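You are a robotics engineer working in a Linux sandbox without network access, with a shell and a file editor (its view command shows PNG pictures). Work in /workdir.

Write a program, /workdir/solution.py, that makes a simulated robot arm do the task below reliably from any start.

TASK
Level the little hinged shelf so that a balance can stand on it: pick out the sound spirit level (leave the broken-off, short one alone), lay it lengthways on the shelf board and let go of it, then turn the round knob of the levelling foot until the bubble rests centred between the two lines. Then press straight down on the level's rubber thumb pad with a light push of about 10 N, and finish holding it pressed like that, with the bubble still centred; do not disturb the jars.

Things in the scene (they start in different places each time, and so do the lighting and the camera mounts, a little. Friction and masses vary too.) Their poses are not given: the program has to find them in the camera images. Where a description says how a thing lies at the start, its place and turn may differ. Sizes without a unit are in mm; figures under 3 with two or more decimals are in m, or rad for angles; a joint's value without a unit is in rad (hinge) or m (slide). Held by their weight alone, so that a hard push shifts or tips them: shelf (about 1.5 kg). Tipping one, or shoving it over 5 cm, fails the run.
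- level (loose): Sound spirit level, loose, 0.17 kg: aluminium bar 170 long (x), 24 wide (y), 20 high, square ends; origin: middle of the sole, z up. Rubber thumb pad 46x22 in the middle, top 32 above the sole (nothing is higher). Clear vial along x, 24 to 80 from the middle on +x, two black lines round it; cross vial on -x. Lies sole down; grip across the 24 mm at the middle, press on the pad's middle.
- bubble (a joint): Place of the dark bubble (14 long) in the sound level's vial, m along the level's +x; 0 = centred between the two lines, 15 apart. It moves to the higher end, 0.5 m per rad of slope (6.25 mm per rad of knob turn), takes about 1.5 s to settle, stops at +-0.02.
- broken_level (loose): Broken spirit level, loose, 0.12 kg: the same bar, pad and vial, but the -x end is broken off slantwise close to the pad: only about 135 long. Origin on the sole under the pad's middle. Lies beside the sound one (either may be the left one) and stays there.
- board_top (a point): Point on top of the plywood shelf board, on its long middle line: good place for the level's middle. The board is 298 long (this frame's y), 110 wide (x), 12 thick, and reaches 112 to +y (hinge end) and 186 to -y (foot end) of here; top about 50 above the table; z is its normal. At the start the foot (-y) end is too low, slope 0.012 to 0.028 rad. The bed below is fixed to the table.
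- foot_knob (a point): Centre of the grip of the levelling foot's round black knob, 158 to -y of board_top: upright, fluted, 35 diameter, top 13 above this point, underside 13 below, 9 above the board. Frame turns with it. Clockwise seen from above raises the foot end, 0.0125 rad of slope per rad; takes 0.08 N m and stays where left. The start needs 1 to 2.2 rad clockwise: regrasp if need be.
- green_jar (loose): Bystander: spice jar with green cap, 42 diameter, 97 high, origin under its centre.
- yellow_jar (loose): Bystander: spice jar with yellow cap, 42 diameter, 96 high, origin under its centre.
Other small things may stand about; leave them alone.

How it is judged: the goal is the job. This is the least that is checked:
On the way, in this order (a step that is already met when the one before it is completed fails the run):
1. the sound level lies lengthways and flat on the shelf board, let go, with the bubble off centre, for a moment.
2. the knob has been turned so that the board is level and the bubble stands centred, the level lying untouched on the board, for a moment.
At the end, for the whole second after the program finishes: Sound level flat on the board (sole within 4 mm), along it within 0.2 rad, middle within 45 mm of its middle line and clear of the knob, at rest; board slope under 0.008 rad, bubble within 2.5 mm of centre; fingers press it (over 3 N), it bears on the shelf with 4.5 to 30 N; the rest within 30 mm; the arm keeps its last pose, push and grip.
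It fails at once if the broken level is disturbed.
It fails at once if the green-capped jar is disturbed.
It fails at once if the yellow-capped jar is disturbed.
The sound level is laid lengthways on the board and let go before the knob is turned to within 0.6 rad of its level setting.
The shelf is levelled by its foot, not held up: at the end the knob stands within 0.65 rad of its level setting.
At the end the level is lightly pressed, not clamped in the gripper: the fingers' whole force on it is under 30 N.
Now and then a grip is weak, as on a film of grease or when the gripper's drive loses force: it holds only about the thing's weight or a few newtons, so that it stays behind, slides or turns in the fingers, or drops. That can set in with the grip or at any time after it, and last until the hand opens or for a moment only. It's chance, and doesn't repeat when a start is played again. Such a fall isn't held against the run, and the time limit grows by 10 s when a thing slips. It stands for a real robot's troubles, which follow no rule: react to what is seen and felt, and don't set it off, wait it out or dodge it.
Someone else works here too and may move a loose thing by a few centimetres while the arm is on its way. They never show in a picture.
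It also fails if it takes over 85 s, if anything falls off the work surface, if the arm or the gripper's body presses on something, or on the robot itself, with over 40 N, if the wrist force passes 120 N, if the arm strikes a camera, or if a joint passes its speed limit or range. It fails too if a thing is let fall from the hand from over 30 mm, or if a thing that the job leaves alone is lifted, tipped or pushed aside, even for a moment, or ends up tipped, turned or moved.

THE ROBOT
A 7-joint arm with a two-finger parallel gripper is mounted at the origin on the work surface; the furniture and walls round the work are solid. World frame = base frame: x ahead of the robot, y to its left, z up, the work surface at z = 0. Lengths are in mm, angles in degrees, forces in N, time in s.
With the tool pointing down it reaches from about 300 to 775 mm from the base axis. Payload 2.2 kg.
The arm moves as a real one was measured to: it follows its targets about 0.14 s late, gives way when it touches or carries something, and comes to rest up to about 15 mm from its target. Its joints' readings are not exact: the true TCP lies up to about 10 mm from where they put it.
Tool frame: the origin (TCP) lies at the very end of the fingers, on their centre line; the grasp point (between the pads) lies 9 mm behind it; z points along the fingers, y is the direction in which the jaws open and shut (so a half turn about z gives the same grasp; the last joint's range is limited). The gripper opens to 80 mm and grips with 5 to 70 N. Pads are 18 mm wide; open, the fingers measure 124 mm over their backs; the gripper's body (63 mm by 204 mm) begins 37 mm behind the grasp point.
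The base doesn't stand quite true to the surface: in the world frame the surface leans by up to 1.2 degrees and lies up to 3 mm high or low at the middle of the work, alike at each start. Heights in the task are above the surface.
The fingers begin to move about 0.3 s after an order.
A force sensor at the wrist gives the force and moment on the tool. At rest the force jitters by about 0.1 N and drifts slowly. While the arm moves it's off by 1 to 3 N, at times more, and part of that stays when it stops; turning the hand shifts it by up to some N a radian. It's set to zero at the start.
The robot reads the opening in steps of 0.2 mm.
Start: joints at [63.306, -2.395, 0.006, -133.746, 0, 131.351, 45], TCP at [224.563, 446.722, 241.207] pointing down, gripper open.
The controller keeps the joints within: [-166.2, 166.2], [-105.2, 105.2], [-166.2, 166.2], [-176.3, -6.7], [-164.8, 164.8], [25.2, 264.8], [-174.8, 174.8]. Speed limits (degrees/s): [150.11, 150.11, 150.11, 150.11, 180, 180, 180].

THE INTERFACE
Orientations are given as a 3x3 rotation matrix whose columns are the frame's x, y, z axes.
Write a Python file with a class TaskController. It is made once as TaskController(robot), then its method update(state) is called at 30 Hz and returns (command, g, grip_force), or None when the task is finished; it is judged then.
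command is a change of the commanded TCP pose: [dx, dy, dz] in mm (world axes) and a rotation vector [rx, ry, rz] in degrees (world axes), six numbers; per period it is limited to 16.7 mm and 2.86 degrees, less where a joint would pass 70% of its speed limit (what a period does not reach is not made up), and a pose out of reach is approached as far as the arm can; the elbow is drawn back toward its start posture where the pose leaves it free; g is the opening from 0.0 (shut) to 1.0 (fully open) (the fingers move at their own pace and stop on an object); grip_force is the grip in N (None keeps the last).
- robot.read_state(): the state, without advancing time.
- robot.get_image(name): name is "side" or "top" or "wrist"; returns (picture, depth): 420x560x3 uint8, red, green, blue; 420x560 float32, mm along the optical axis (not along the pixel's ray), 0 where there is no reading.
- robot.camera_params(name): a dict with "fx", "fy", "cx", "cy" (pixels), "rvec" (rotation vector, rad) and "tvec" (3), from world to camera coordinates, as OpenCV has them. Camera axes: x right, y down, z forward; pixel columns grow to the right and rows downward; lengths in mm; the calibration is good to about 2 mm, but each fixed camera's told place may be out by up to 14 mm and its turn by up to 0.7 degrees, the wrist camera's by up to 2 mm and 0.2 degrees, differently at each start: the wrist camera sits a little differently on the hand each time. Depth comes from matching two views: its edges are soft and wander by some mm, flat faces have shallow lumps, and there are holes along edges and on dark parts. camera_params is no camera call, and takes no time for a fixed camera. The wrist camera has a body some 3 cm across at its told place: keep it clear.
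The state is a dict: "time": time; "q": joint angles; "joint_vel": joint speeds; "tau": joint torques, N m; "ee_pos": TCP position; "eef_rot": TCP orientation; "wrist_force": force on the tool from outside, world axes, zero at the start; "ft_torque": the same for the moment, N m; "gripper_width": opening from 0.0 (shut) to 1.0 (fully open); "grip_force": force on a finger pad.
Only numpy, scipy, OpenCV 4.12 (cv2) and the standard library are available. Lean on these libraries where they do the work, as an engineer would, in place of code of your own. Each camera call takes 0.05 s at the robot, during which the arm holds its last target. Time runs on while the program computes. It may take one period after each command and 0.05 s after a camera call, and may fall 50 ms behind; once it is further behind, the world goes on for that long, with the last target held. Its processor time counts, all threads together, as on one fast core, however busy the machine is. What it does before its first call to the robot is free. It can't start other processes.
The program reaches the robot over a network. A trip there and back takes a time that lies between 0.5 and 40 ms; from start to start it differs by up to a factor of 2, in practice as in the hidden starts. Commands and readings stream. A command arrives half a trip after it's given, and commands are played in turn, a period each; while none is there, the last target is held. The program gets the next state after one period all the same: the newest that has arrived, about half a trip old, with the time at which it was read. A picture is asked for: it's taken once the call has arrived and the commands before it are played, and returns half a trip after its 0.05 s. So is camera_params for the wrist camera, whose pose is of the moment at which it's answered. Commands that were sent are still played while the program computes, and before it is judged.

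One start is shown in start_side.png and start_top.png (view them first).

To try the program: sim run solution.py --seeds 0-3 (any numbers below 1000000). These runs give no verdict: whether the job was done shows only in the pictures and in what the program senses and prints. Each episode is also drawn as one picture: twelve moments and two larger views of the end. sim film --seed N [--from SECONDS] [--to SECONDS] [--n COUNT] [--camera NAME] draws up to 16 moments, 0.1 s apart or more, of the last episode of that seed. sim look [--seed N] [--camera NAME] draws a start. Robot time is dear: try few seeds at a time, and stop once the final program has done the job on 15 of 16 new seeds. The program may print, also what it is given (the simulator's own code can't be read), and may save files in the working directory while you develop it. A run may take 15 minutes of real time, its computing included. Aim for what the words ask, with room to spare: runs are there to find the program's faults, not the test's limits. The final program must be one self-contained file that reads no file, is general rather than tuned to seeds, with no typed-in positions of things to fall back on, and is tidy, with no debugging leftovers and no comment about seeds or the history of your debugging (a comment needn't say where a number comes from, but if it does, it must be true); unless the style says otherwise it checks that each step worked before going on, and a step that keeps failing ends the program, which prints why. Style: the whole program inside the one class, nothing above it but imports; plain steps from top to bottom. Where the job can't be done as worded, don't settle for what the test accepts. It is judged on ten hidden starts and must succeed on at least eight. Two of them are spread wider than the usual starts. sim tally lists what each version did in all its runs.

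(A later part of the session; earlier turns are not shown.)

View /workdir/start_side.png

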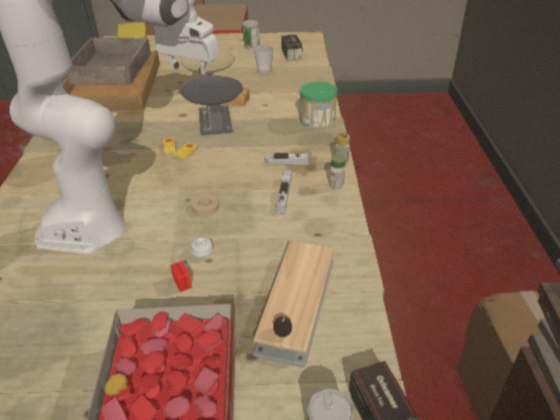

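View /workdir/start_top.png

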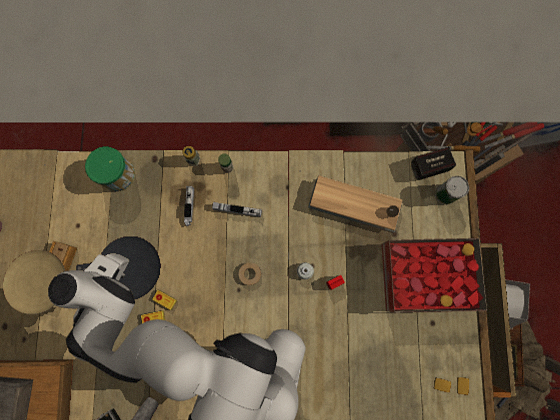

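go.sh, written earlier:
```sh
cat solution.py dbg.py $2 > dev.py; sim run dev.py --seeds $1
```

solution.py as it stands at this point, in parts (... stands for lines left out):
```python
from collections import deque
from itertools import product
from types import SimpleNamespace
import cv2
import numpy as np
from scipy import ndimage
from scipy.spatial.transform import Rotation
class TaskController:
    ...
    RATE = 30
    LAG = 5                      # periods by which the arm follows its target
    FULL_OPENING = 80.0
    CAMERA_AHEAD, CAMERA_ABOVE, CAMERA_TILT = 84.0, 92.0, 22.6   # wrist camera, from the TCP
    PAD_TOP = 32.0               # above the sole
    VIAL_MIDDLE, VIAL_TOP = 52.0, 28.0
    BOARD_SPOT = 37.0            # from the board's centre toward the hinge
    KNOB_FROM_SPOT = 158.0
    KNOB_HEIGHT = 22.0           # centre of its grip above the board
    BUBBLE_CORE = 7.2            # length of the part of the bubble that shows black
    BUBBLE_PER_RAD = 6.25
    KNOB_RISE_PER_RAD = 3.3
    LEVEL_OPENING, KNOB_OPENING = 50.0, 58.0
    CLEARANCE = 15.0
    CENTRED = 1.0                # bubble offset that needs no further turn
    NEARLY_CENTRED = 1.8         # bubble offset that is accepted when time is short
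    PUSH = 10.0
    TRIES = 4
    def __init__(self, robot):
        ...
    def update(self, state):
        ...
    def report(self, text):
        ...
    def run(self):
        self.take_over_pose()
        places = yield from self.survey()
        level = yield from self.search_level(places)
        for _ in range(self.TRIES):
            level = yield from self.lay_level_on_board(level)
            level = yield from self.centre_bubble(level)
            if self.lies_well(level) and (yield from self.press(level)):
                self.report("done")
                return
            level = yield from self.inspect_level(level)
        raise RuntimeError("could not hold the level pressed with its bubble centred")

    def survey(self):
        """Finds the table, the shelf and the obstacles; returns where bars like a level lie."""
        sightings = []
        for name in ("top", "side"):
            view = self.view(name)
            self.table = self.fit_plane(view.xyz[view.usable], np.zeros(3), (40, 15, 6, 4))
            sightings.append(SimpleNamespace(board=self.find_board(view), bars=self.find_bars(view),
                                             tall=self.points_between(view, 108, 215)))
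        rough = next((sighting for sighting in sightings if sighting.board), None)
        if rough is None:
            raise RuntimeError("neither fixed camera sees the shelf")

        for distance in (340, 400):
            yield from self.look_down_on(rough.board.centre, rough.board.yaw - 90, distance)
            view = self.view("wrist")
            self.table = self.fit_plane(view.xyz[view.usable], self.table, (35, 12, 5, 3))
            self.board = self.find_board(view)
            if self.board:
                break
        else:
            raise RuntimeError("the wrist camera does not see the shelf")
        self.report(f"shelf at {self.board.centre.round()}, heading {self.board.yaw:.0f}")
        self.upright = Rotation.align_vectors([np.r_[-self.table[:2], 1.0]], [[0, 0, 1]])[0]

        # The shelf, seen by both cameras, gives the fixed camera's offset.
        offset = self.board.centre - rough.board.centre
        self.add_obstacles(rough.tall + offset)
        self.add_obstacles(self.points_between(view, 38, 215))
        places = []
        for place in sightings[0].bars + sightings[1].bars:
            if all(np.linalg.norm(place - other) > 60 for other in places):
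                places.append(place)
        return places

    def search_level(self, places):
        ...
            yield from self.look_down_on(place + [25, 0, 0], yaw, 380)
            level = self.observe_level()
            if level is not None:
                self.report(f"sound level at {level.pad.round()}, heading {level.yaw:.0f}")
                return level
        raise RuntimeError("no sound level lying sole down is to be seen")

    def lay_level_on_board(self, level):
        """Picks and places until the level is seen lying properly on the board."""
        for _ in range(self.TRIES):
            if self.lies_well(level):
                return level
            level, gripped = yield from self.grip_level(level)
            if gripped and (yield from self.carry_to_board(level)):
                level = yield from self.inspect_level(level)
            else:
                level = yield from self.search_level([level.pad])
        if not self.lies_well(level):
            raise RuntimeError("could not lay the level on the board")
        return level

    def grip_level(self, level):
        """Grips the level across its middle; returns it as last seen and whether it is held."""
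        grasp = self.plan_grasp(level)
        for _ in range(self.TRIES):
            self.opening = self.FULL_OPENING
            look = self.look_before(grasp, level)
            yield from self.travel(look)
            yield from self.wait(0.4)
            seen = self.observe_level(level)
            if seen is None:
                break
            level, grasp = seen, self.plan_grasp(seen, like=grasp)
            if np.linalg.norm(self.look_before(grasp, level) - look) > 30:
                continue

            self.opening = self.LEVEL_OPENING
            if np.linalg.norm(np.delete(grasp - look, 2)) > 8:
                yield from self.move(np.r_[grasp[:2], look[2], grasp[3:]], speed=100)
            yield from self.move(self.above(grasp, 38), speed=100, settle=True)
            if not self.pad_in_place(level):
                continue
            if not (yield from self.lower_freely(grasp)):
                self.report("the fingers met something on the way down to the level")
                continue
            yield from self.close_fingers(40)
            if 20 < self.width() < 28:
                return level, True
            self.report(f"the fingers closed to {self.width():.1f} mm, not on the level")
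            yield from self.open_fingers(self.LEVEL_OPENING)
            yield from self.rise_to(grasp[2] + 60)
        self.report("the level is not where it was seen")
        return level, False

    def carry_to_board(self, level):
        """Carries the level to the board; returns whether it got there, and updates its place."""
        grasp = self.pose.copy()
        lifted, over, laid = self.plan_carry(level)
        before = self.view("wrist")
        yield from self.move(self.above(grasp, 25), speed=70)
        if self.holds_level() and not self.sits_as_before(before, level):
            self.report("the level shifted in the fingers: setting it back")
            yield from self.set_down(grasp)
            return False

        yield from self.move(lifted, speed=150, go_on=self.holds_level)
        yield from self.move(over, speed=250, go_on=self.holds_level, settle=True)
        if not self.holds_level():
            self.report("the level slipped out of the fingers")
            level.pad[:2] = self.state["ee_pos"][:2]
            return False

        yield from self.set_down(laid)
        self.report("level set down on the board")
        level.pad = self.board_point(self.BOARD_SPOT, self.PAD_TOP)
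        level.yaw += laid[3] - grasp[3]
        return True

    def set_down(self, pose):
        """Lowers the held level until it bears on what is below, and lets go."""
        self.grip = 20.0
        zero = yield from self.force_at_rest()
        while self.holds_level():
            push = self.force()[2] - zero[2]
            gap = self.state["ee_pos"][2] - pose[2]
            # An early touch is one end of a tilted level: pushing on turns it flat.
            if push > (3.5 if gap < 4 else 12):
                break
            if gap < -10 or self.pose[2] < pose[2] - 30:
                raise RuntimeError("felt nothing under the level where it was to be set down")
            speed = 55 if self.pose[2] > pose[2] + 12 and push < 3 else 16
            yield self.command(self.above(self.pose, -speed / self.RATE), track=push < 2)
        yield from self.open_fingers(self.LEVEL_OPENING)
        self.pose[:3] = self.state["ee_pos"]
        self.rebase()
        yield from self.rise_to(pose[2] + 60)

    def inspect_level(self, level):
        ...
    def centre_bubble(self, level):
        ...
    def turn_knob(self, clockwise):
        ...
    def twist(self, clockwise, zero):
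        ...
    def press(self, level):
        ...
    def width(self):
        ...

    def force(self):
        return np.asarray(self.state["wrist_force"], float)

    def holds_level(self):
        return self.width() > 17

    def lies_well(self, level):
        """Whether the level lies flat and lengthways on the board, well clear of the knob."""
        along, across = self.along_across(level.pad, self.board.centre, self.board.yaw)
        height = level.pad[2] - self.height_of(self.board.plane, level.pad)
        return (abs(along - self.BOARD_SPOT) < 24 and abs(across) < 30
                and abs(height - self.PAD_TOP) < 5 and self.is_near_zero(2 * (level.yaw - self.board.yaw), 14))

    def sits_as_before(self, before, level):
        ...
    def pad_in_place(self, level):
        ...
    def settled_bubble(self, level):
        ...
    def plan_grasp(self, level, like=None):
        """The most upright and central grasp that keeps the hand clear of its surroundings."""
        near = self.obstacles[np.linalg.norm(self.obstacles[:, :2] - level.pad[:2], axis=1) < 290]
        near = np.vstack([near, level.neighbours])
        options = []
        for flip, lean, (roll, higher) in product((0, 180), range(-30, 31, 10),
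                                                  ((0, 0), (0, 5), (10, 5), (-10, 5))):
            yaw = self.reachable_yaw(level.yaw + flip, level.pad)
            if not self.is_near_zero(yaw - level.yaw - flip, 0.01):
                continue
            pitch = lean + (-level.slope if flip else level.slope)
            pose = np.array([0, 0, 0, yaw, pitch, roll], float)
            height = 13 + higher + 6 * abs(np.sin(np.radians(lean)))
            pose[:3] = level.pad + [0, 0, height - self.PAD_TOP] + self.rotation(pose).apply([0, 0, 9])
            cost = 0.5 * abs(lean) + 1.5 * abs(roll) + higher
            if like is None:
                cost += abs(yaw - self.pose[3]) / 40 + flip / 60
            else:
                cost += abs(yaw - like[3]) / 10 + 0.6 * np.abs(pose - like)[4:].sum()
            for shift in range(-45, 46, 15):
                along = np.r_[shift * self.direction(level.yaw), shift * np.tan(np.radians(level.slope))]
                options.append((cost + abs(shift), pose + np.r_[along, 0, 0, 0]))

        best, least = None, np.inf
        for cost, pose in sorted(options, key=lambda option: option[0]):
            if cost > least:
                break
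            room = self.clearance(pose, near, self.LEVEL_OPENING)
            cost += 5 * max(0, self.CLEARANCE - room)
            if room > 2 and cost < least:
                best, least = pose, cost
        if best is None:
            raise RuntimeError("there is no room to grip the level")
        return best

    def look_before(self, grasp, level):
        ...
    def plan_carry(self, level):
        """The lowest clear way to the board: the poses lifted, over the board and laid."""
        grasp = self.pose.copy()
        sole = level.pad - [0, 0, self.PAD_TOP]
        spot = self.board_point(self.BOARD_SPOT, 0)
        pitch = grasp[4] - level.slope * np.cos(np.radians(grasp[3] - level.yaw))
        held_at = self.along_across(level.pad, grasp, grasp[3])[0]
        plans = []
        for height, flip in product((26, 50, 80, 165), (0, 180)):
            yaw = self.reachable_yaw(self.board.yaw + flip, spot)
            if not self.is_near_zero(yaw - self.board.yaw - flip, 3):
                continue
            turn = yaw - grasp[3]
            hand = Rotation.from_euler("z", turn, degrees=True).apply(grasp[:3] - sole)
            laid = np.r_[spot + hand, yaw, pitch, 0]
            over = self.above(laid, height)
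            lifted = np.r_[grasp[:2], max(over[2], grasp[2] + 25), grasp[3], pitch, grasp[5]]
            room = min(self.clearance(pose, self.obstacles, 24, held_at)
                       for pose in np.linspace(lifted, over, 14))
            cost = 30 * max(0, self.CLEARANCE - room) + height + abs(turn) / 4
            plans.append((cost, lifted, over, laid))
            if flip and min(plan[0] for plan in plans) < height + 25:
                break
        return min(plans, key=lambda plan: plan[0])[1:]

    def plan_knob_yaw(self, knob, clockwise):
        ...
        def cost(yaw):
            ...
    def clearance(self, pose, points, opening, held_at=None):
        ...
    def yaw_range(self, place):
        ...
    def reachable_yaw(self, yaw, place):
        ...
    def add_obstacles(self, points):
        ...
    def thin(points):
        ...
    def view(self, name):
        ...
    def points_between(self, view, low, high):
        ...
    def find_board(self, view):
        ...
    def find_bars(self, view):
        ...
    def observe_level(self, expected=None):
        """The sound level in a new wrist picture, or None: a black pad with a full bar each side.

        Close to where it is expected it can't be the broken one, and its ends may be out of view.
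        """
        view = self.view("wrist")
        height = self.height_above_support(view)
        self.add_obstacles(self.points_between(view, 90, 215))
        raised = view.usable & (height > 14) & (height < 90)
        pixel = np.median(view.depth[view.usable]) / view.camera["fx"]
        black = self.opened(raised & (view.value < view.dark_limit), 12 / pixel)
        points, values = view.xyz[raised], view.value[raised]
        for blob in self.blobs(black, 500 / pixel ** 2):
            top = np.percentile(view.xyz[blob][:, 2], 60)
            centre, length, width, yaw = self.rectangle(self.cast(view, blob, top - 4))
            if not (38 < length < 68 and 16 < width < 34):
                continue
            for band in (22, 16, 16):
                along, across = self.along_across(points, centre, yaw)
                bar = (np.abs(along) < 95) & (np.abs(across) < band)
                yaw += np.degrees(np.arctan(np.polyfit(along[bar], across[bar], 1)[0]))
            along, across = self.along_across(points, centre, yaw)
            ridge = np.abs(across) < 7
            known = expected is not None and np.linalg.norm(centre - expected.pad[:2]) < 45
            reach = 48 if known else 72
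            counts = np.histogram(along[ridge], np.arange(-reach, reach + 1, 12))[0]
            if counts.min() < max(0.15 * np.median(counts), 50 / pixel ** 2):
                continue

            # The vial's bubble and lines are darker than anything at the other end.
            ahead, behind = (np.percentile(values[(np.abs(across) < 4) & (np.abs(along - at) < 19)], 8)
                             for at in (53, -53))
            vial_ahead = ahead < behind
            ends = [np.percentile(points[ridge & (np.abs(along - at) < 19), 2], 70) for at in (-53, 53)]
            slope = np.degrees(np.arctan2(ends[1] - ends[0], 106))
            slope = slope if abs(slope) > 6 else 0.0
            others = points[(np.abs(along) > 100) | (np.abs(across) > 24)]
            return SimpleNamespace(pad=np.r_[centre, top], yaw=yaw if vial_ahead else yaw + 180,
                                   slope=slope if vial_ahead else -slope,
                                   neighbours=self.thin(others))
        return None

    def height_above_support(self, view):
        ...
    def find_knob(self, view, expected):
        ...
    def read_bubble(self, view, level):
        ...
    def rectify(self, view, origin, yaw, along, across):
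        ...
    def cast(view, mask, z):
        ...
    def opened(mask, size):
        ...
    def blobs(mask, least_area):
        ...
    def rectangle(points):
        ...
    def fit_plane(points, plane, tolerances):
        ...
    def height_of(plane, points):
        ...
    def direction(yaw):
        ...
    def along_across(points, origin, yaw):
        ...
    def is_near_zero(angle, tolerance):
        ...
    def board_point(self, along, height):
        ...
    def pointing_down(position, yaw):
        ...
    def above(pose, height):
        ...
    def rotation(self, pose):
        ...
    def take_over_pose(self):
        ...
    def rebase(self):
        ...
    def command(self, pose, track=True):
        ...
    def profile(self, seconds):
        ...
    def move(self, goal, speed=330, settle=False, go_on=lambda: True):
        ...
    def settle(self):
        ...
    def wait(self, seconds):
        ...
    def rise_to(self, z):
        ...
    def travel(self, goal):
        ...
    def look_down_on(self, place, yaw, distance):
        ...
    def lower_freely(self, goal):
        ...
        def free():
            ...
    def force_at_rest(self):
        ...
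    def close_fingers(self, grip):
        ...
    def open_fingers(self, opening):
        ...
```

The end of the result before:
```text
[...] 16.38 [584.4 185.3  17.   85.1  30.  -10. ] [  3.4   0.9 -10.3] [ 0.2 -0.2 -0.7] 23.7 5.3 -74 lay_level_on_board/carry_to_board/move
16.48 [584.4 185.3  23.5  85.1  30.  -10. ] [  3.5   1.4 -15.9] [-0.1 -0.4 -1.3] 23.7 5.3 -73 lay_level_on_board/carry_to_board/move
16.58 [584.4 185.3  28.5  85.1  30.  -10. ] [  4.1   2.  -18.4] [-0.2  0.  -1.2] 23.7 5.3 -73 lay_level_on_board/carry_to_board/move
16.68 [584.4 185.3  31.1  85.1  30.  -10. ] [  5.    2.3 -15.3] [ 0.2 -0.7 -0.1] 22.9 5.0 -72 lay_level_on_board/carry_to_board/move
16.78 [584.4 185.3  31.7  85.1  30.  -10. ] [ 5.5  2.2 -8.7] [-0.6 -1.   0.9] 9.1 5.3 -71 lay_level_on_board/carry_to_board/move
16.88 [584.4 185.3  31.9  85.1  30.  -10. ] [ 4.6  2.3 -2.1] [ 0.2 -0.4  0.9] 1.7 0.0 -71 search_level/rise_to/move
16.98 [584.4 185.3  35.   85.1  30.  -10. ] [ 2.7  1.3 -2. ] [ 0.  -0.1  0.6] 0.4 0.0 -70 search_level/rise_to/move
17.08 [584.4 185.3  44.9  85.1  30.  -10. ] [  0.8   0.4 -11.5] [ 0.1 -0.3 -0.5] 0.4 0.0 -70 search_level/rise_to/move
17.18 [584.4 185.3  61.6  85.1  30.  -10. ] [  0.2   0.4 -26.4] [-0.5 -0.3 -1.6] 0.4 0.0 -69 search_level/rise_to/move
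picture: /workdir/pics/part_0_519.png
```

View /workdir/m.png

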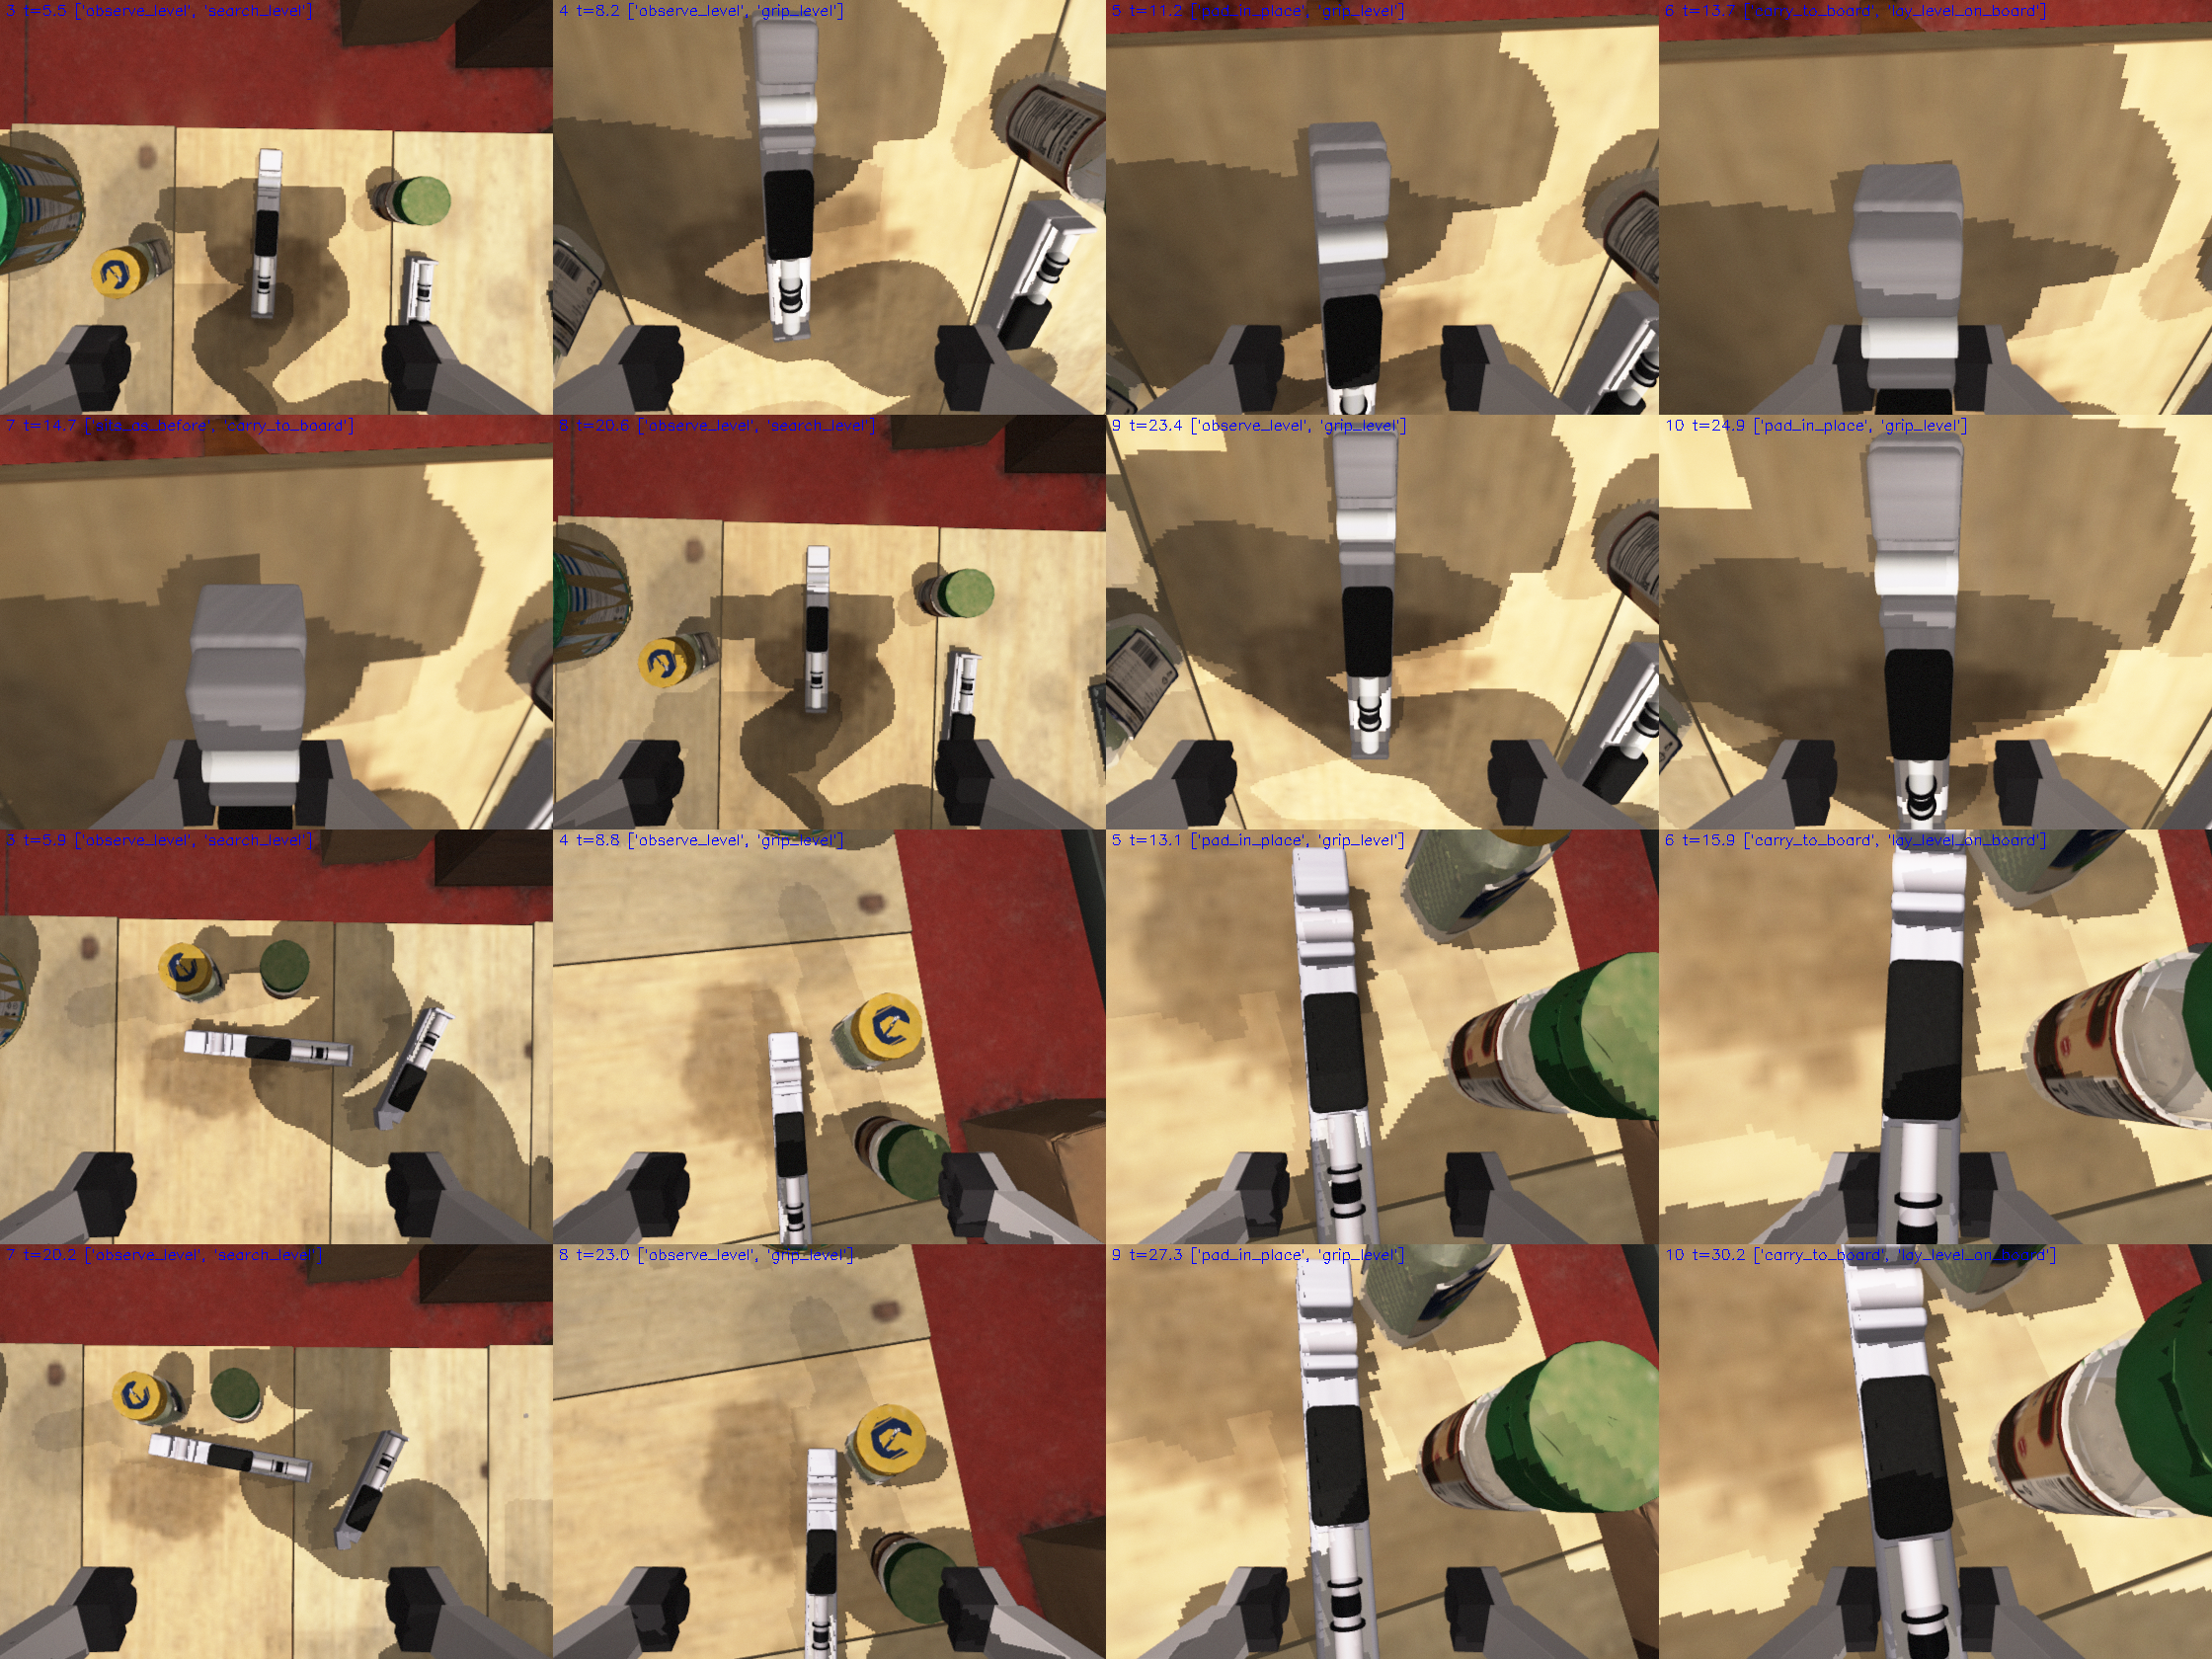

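```bash
cd /workdir; cat > gf.py <<'E'
import pickle,sys,numpy as np
for t in sys.argv[1:]:
    rec,log,bub=pickle.load(open(f'd/run{t}.pk','rb'))
    for i in range(1,len(log)):
        if 'close_fingers' in log[i-1][2] and 'close_fingers' not in log[i][2] and 'press' not in log[i][2]:
            print(t,round(log[i][0]['time'],1),log[i][1][4:].round(),[(round(l[0]['gripper_width']*80,1),round(l[0]['grip_force'])) for l in log[i-7:i+3]+log[i+10:i+70:15]])
E
python3 gf.py 20438780 20438609 20438831 20438771 19901037 19734792; sim tally | tail -8
```

```text
20438780 13.0 [-20.   0.] [(31.1, 0), (27.8, 0), (24.6, 0), (23.5, 40), (23.5, 40), (23.5, 40), (23.5, 40), (23.5, 40), (23.5, 40), (23.5, 40), (23.5, 40), (23.3, 40), (23.3, 40), (23.3, 40)]
20438780 36.5 [-0.  0.] [(42.5, 0), (39.0, 0), (35.8, 0), (34.3, 25), (34.3, 25), (34.3, 25), (34.3, 25), (34.3, 25), (34.3, 25), (34.3, 25), (34.3, 25), (34.3, 25), (34.3, 25), (34.3, 25)]
20438609 13.7 [-10. -10.] [(31.1, 0), (27.8, 0), (24.6, 22), (24.2, 38), (24.2, 38), (24.2, 38), (24.2, 38), (24.2, 38), (23.7, 21), (23.7, 21), (23.7, 21), (23.7, 20), (23.7, 20), (23.7, 20)]
20438609 27.3 [-10.   0.] [(31.1, 0), (27.8, 0), (24.6, 0), (23.5, 40), (23.5, 40), (23.5, 40), (23.5, 40), (23.5, 40), (23.5, 40), (23.5, 40), (23.5, 40), (23.5, 40), (23.5, 40), (23.5, 40)]
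20438609 46.5 [ 0. -0.] [(42.5, 0), (39.0, 0), (35.8, 0), (34.3, 25), (34.3, 25), (34.3, 25), (34.3, 25), (34.3, 25), (34.3, 25), (34.3, 25), (34.3, 25), (34.3, 25), (34.3, 25), (34.3, 25)]
20438831 15.9 [ 30. -10.] [(34.3, 0), (31.1, 0), (27.8, 0), (25.0, 37), (25.0, 37), (25.0, 37), (25.0, 37), (25.0, 37), (23.7, 5), (23.7, 5), (23.7, 5), (1.7, 0), (0.4, 0), (0.4, 0)]
20438831 30.2 [ 30. -10.] [(34.3, 0), (31.1, 0), (27.8, 0), (25.0, 37), (25.0, 37), (25.0, 37), (25.0, 37), (25.0, 37), (25.0, 37), (25.0, 37), (25.0, 37), (25.0, 37), (25.0, 37), (25.0, 37)]
20438831 50.6 [0. 0.] [(42.5, 0), (39.0, 0), (35.8, 0), (34.3, 25), (34.3, 25), (34.3, 25), (34.3, 25), (34.3, 25), (34.3, 25), (34.3, 25), (34.3, 25), (34.3, 25), (34.3, 25), (34.3, 25)]
20438771 15.0 [30. 10.] [(34.3, 0), (31.1, 0), (27.8, 0), (24.6, 30), (24.4, 38), (24.4, 38), (24.4, 38), (24.4, 38), (24.4, 38), (24.4, 38), (24.4, 38), (24.4, 38), (24.4, 38), (24.4, 38)]
20438771 37.5 [-0.  0.] [(42.5, 0), (39.0, 0), (35.8, 1), (34.3, 25), (34.3, 25), (34.3, 25), (34.3, 25), (34.3, 25), (34.3, 25), (34.3, 25), (34.3, 25), (34.3, 25), (34.3, 25), (34.3, 25)]
19901037 12.7 [-30.] [(31.1, 0), (27.8, 0), (24.6, 0), (23.5, 40), (23.5, 40), (23.5, 40), (23.5, 40), (23.5, 40), (23.5, 40), (23.5, 40), (23.5, 40), (23.7, 17), (22.9, 40), (22.9, 40)]
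19901037 29.0 [-0.] [(42.5, 0), (39.0, 0), (35.8, 5), (34.3, 25), (34.3, 25), (34.3, 25), (34.3, 25), (34.3, 25), (34.3, 25), (34.3, 25), (34.3, 25), (34.3, 25), (34.3, 25), (34.3, 25)]
19734792 14.8 [20.] [(31.1, 0), (27.8, 0), (24.6, 0), (23.5, 40), (23.5, 40), (23.5, 40), (23.5, 40), (23.5, 40), (23.5, 40), (23.5, 40), (23.5, 40), (23.5, 40), (23.5, 40), (23.5, 40)]
19734792 33.7 [0.] [(42.5, 0), (39.0, 0), (35.8, 3), (34.3, 25), (34.3, 25), (34.3, 25), (34.3, 25), (34.3, 25), (34.3, 25), (34.3, 25), (34.3, 25), (34.3, 25), (34.3, 25), (34.3, 25)]
19734792 46.6 [0.] [(42.5, 0), (39.0, 0), (35.8, 2), (34.3, 25), (34.3, 25), (34.3, 25), (34.3, 25), (34.3, 25), (34.3, 25), (34.3, 25), (34.3, 25), (34.3, 25), (34.3, 25), (57.4, 0)]
version 3, probe3.py: 1 runs, on seeds 1; peak wrist force 8 N, highest fall 0 mm, largest shift of a thing to be left alone 0 mm
version 4, dev.py: 1 runs, on seeds 1; peak wrist force 0 N, highest fall 0 mm, largest shift of a thing to be left alone 0 mm
version 5, dev.py: 1 runs, on seeds 1; peak wrist force 3 N, highest fall 0 mm, largest shift of a thing to be left alone 0 mm
version 6, dev.py: 2 runs, on seeds 1-2; peak wrist force 10 N, highest fall 0 mm, largest shift of a thing to be left alone 0 mm
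version 7, dev.py: 4 runs, on seeds 0,5-7; peak wrist force 15 N, highest fall 0 mm, largest shift of a thing to be left alone 0 mm
version 8, dev.py: 8 runs, on seeds 501,507,511,519,528,533,542,548; peak wrist force 2 N, highest fall 0 mm, largest shift of a thing to be left alone 0 mm
version 9, dev.py: 4 runs, on seeds 0,511,519,542; peak wrist force 11 N, highest fall 0 mm, largest shift of a thing to be left alone 0 mm
The program as it stands hasn't run.
```

```bash
cd /workdir; python3 - <<'E'
exec(open('ed.py').read())
between("        for _ in range(self.TRIES):\n            level = yield from self.lay_level_on_board","    def survey",'''        for _ in range(self.TRIES):
            level = yield from self.lay_level_on_board(level)
            level = yield from self.centre_bubble(level)
            if self.lies_well(level) and (yield from self.press(level)):
                self.report("done")
                return
        raise RuntimeError("could not hold the level pressed with its bubble centred")

''')
between("    def lay_level_on_board","    def grip_level",'''    def lay_level_on_board(self, level):
        """Picks and places until a close look shows the level lying properly on the board."""
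        for tries_left in range(self.TRIES, -1, -1):
            if self.lies_well(level):
                level = yield from self.inspect_level(level)
            if self.lies_well(level):
                return level
            if tries_left:
                level, gripped = yield from self.grip_level(level)
                if gripped:
                    level = yield from self.carry_to_board(level)
                else:
                    level = yield from self.search_level([level.pad])
        raise RuntimeError("could not lay the level on the board")

''')
between("    def carry_to_board","    def set_down",'''    def carry_to_board(self, level):
        """Carries the gripped level to the board; returns where it should be afterwards."""
        grasp = self.pose.copy()
        lifted, over, laid = self.plan_carry(level)
        before = self.view("wrist")
        for pose, speed in ((self.above(grasp, 25), 70), (lifted, 150)):
            yield from self.move(pose, speed, go_on=self.grips_firmly)
            if not (self.grips_firmly() and self.sits_as_before(before, level)):
                self.report("the grip gave way in the lift: setting the level back")
                yield from self.set_down(grasp)
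                return level

        yield from self.move(over, speed=250, go_on=self.holds_level, settle=True)
        if not self.holds_level():
            self.report("the level slipped out of the fingers")
            return (yield from self.search_level([np.r_[self.state["ee_pos"][:2], level.pad[2]]]))

        yield from self.set_down(laid)
        self.report("level set down on the board")
        level.pad = self.board_point(self.BOARD_SPOT, self.PAD_TOP)
        level.yaw += laid[3] - grasp[3]
        return level

''')
rep('''    def lies_well(self''','''    def grips_firmly(self):
        return self.holds_level() and self.state["grip_force"] > 0.6 * self.grip

    def lies_well(self''')
rep("        near = np.vstack([near, level.neighbours])\n","        near = np.vstack([near[near[:, 2] > level.pad[2] - self.PAD_TOP + 14], level.neighbours])\n")
rep("cost += 5 * max(0, self.CLEARANCE - room)\n","cost += max(0, self.CLEARANCE - room) ** 2\n")
rep("1.5 * abs(roll) + higher","2 * abs(roll) + higher")
rep("np.r_[spot + hand, yaw, pitch, 0]","np.r_[spot + hand, yaw, pitch, grasp[5]]")
rep("lifted = np.r_[grasp[:2], max(over[2], grasp[2] + 25), grasp[3], pitch, grasp[5]]","lifted = np.r_[grasp[:2], max(over[2], grasp[2] + 25), grasp[3], laid[4:]]")
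rep('''            cost = 30 * max(0, self.CLEARANCE - room) + height''','''            room = min(room, self.clearance(laid, above_board, self.LEVEL_OPENING))
            cost = 30 * max(0, self.CLEARANCE - room) + height''')
rep("        plans = []\n","        above_board = self.obstacles[self.obstacles[:, 2] > spot[2] + 14]\n        plans = []\n")
rep("values[(np.abs(across) < 4) & (np.abs(along - at) < 19)], 8)\n                             for at in (53, -53))","values[end], 6) for end in ends)")
rep("            # The vial's bubble","            ends = [ridge & (np.abs(along - at) < 19) for at in (53, -53)]\n            # The vial's bubble")
between("            ends = [np.percentile(points","            slope = slope if abs",'''            front, back = (np.percentile(points[end, 2], 70) for end in ends)
            slope = np.degrees(np.arctan2(front - back, 106))
''')
save()
E
python3 - <<'E'
import pickle,numpy as np
np.set_printoptions(suppress=True)
for t in ('20438831','20438771','19734792','20438780'):
    rec,log,bub=pickle.load(open(f'/workdir/d/run{t}.pk','rb'))
    V=np.array([np.abs(l[0]['joint_vel'])/[150,150,150,150,180,180,180] for l in log]); i=V.max(1).argmax()
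    Q=np.array([l[0]['q'] for l in log])
    E=np.array([log[k][0]['ee_pos']-log[k-5][1][:3] for k in range(5,len(log))]); j=np.linalg.norm(E,axis=1).argmax()
    print(t,log[i][0]['time'],V[i].round(2),log[i][0]['q'].round(),log[i][1].round(),log[i][2][-2:],'| maxerr',E[j].round(),log[j+5][0]['time'],log[j+5][2][-2:]); print('   ',Q.min(0).round(),Q.max(0).round())
E
cat > drop.py <<'E'
_U=TaskController.update
def _u(s,st):
    out=_U(s,st)
    if out is None: return out
    names=s.log[-1][2]
    if 'carry_to_board' in names and 'set_down' not in names and not hasattr(s,'t_drop') and abs(s.pose[1]-s.board_point(149,0)[1])<12+0*st['time'] :
        s.t_drop=st['time']; print('   INJECTED DROP',round(st['time'],1),s.pose.round())
    if hasattr(s,'t_drop') and st['time']<s.t_drop+0.25: return out[0],0.45,out[2]
    return out
TaskController.update=_u
E
sed 's/board_point(149,0)\[1\])/board_point(149,0)[1]-150)/' drop.py > drop2.py
sh go.sh 3,4 drop.py | grep -v printed;  sh go.sh 6,7 drop2.py | grep -v printed
```

```text
20438831 19.1167 [0.1  0.1  0.09 0.06 0.36 0.02 0.7 ] [  -3.    6.   22. -130.   18.  159.    0.] [577. 187. 262.  35.  26.  -4.] ['look_down_on', 'move'] | maxerr [ 13. -11.   8.] 62.675 ['run']
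    [ -52.  -38.  -56. -166.  -17.  115.  -92.] [  63.   48.   41. -103.   56.  179.  111.]
20438771 6.275 [0.29 0.02 0.3  0.04 0.42 0.09 0.71] [  40.  -11.    3. -148.   -2.  161.   60.] [384. 353. 269.  44.  27.   6.] ['travel', 'move'] | maxerr [18. -0. 11.] 49.5833 ['run']
    [ -27.  -18.  -30. -152.  -20.  122.  -81.] [  63.   35.   21. -110.   88.  165.  152.]
19734792 5.9167 [0.15 0.06 0.1  0.   0.28 0.04 0.67] [  23.   10.    5. -118.   -5.  149.   53.] [578. 306. 269.  37.  21.] ['pick_up', 'move'] | maxerr [ 1. -1. 19.] 61.8917 ['run']
    [ -27.  -21.  -22. -153.  -20.  131. -105.] [  63.   46.   19. -106.   20.  172.   90.]
20438780 29.9333 [0.17 0.01 0.09 0.01 0.04 0.01 0.46] [  -4.   26.   -9. -113.    6.  138.  112.] [ 593. -146.  126.  -68.   -0.    0.] ['turn_knob', 'move'] | maxerr [17. -6.  9.] 48.6 ['run']
    [ -27.  -21.  -23. -153.  -25.   92.  -23.] [ 63.  51.  15. -76.  14. 156. 145.]
seed 3: ran (55.18 s, 1.04 s of it while the program computed)
  peaks (forces smoothed over 0.04 s; joint_speed as a share of its limit): {'wrist_N': 12.11, 'joint_speed': 0.61}; upsets: ['level was moved 25 mm at 4.7 s']
    tag 20907075
      3.0 s  shelf at [ 433. -131.   47.], heading 92
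      5.3 s  sound level at [521. 310.  28.], heading 84
       grasp [521.4 311.9   0.9  84.2  10.    0. ] room 23.9 shift 2 slope 0.0 pad h 31.9
       grasp [522.6 310.3   1.2  84.3  10.    0. ] room 25.7 shift 2 slope 0.0 pad h 32.0
       carry [432. -93.  79.  92.  10.   0.] h 26 room 17.8
       INJECTED DROP 16.1 [458.  24.  79.  90.  10.   0.]
     17.9 s  the level slipped out of the fingers
     21.2 s  sound level at [438. -40.  82.], heading 91
       grasp [438.2 -40.   53.8  90.8   0.    0. ] room 2.6 shift 0 slope 0.0 pad h 83.4
       grasp [438.3 -42.2  53.6  90.6   0.    0. ] room 2.3 shift 0 slope 0.0 pad h 83.6
       carry [432. -94.  79.  92.  -0.   0.] h 26 room 17.5
     35.0 s  level set down on the board
     36.4 s  bubble +6.8 mm off centre
     45.3 s  knob turned 62 degrees clockwise
     48.6 s  bubble -0.2 mm off centre
     53.6 s  pressing with 9.2 N, bubble -0.0 mm off centre
     53.6 s  done
seed 4: ran (54.73 s, 1.02 s of it while the program computed)
  peaks (forces smoothed over 0.04 s; joint_speed as a share of its limit): {'wrist_N': 11.11, 'joint_speed': 0.61}
    tag 20907046
      3.1 s  shelf at [ 547. -204.   44.], heading 75
      5.6 s  sound level at [521. 308.  25.], heading 153
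       grasp [520.  308.6  -1.9 -26.9 -10.    0. ] room 28.4 shift 2 slope 0.0 pad h 32.2
       grasp [520.1 309.4  -1.  -26.6 -10.    0. ] room 27.5 shift 2 slope 0.0 pad h 32.0
       carry [ 557. -166.   75. -105.  -10.    0.] h 26 room 17.6
       INJECTED DROP 15.6 [548. -56.  75. -87. -10.   0.]
     17.4 s  the level slipped out of the fingers
     21.0 s  sound level at [ 546. -114.   77.], heading 86
       grasp [ 545.8 -113.9   49.2   85.7    0.     0. ] room 2.4 shift 0 slope 0.0 pad h 83.5
       grasp [ 545.7 -115.8   49.8   85.8    0.     0. ] room 3.0 shift 0 slope 0.0 pad h 83.6
       carry [ 556. -168.   75.   75.   -0.    0.] h 26 room 17.1
     34.2 s  level set down on the board
     35.8 s  bubble +7.2 mm off centre
     44.6 s  knob turned 66 degrees clockwise
     48.0 s  bubble -0.2 mm off centre
     53.2 s  pressing with 9.0 N, bubble -0.0 mm off centre
     53.2 s  done
seed 3 drawn, picture: /workdir/pics/film_32_3.png
seed 4 drawn, picture: /workdir/pics/film_32_4.png
2 run
seed 6: ran (42.08 s, 0.8 s of it while the program computed)
  peaks (forces smoothed over 0.04 s; joint_speed as a share of its limit): {'wrist_N': 11.07, 'joint_speed': 0.56}
    tag 20966845
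      3.0 s  shelf at [ 458. -167.   46.], heading 85
      4.8 s  sound level at [537.  72.  29.], heading 115
       grasp [536.4  72.4   0.7 115.3   0.    0. ] room 17.9 shift 0 slope 0.0 pad h 32.1
       grasp [539.7  71.    1.7 115.3   0.    0. ] room 18.0 shift 0 slope 0.0 pad h 32.2
       carry [ 461. -130.   77.   85.    0.    0.] h 26 room 14.6
     20.1 s  level set down on the board
     21.6 s  bubble +13.2 mm off centre
     31.4 s  knob turned 121 degrees clockwise
     35.5 s  bubble -0.2 mm off centre
     40.6 s  pressing with 9.0 N, bubble -0.0 mm off centre
     40.6 s  done
seed 7: ran (65.59 s, 1.32 s of it while the program computed)
  peaks (forces smoothed over 0.04 s; joint_speed as a share of its limit): {'wrist_N': 15.96, 'joint_speed': 0.67}
    tag 20966825
      2.9 s  shelf at [553. -94.  44.], heading 80
      5.4 s  sound level at [511. 405.  27.], heading 65
       grasp [509.3 405.8   4.3  64.8   0.   10. ] room 16.0 shift -0 slope 0.0 pad h 32.0
       grasp [509.7 406.    4.7  64.7   0.   10. ] room 15.8 shift -0 slope 0.0 pad h 32.0
       carry [558. -58.  80.  80.   0.  10.] h 26 room 18.5
     12.4 s  the grip gave way in the lift: setting the level back
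       grasp [509.7 406.    4.7  64.7   0.   10. ] room 15.8 shift -0 slope 0.0 pad h 32.0
       grasp [509.8 406.7   5.1  64.7   0.   10. ] room 15.1 shift -0 slope 0.0 pad h 32.1
       carry [558. -58.  80.  80.   0.  10.] h 26 room 18.5
       INJECTED DROP 23.5 [531. 207.  80.  71.   0.  10.]
     24.3 s  the level slipped out of the fingers
     27.4 s  sound level at [516. 123.  49.], heading 79
       grasp [516.6 126.4  28.3  78.8  24.2   0. ] room 11.8 shift 4 slope 14.163635479114811 pad h 53.3
       grasp [518.1 126.   30.9  79.2  32.8   0. ] room 12.7 shift 5 slope 12.824660650933954 pad h 54.2
       carry [560. -53.  83.  80.  20.   0.] h 26 room 23.4
     43.0 s  level set down on the board
     44.8 s  bubble +13.0 mm off centre
     54.9 s  knob turned 119 degrees clockwise
     58.5 s  bubble -0.2 mm off centre
     64.1 s  pressing with 9.2 N, bubble -0.0 mm off centre
     64.1 s  done
seed 6 drawn, picture: /workdir/pics/film_34_6.png
seed 7 drawn, picture: /workdir/pics/film_34_7.png
2 run
```

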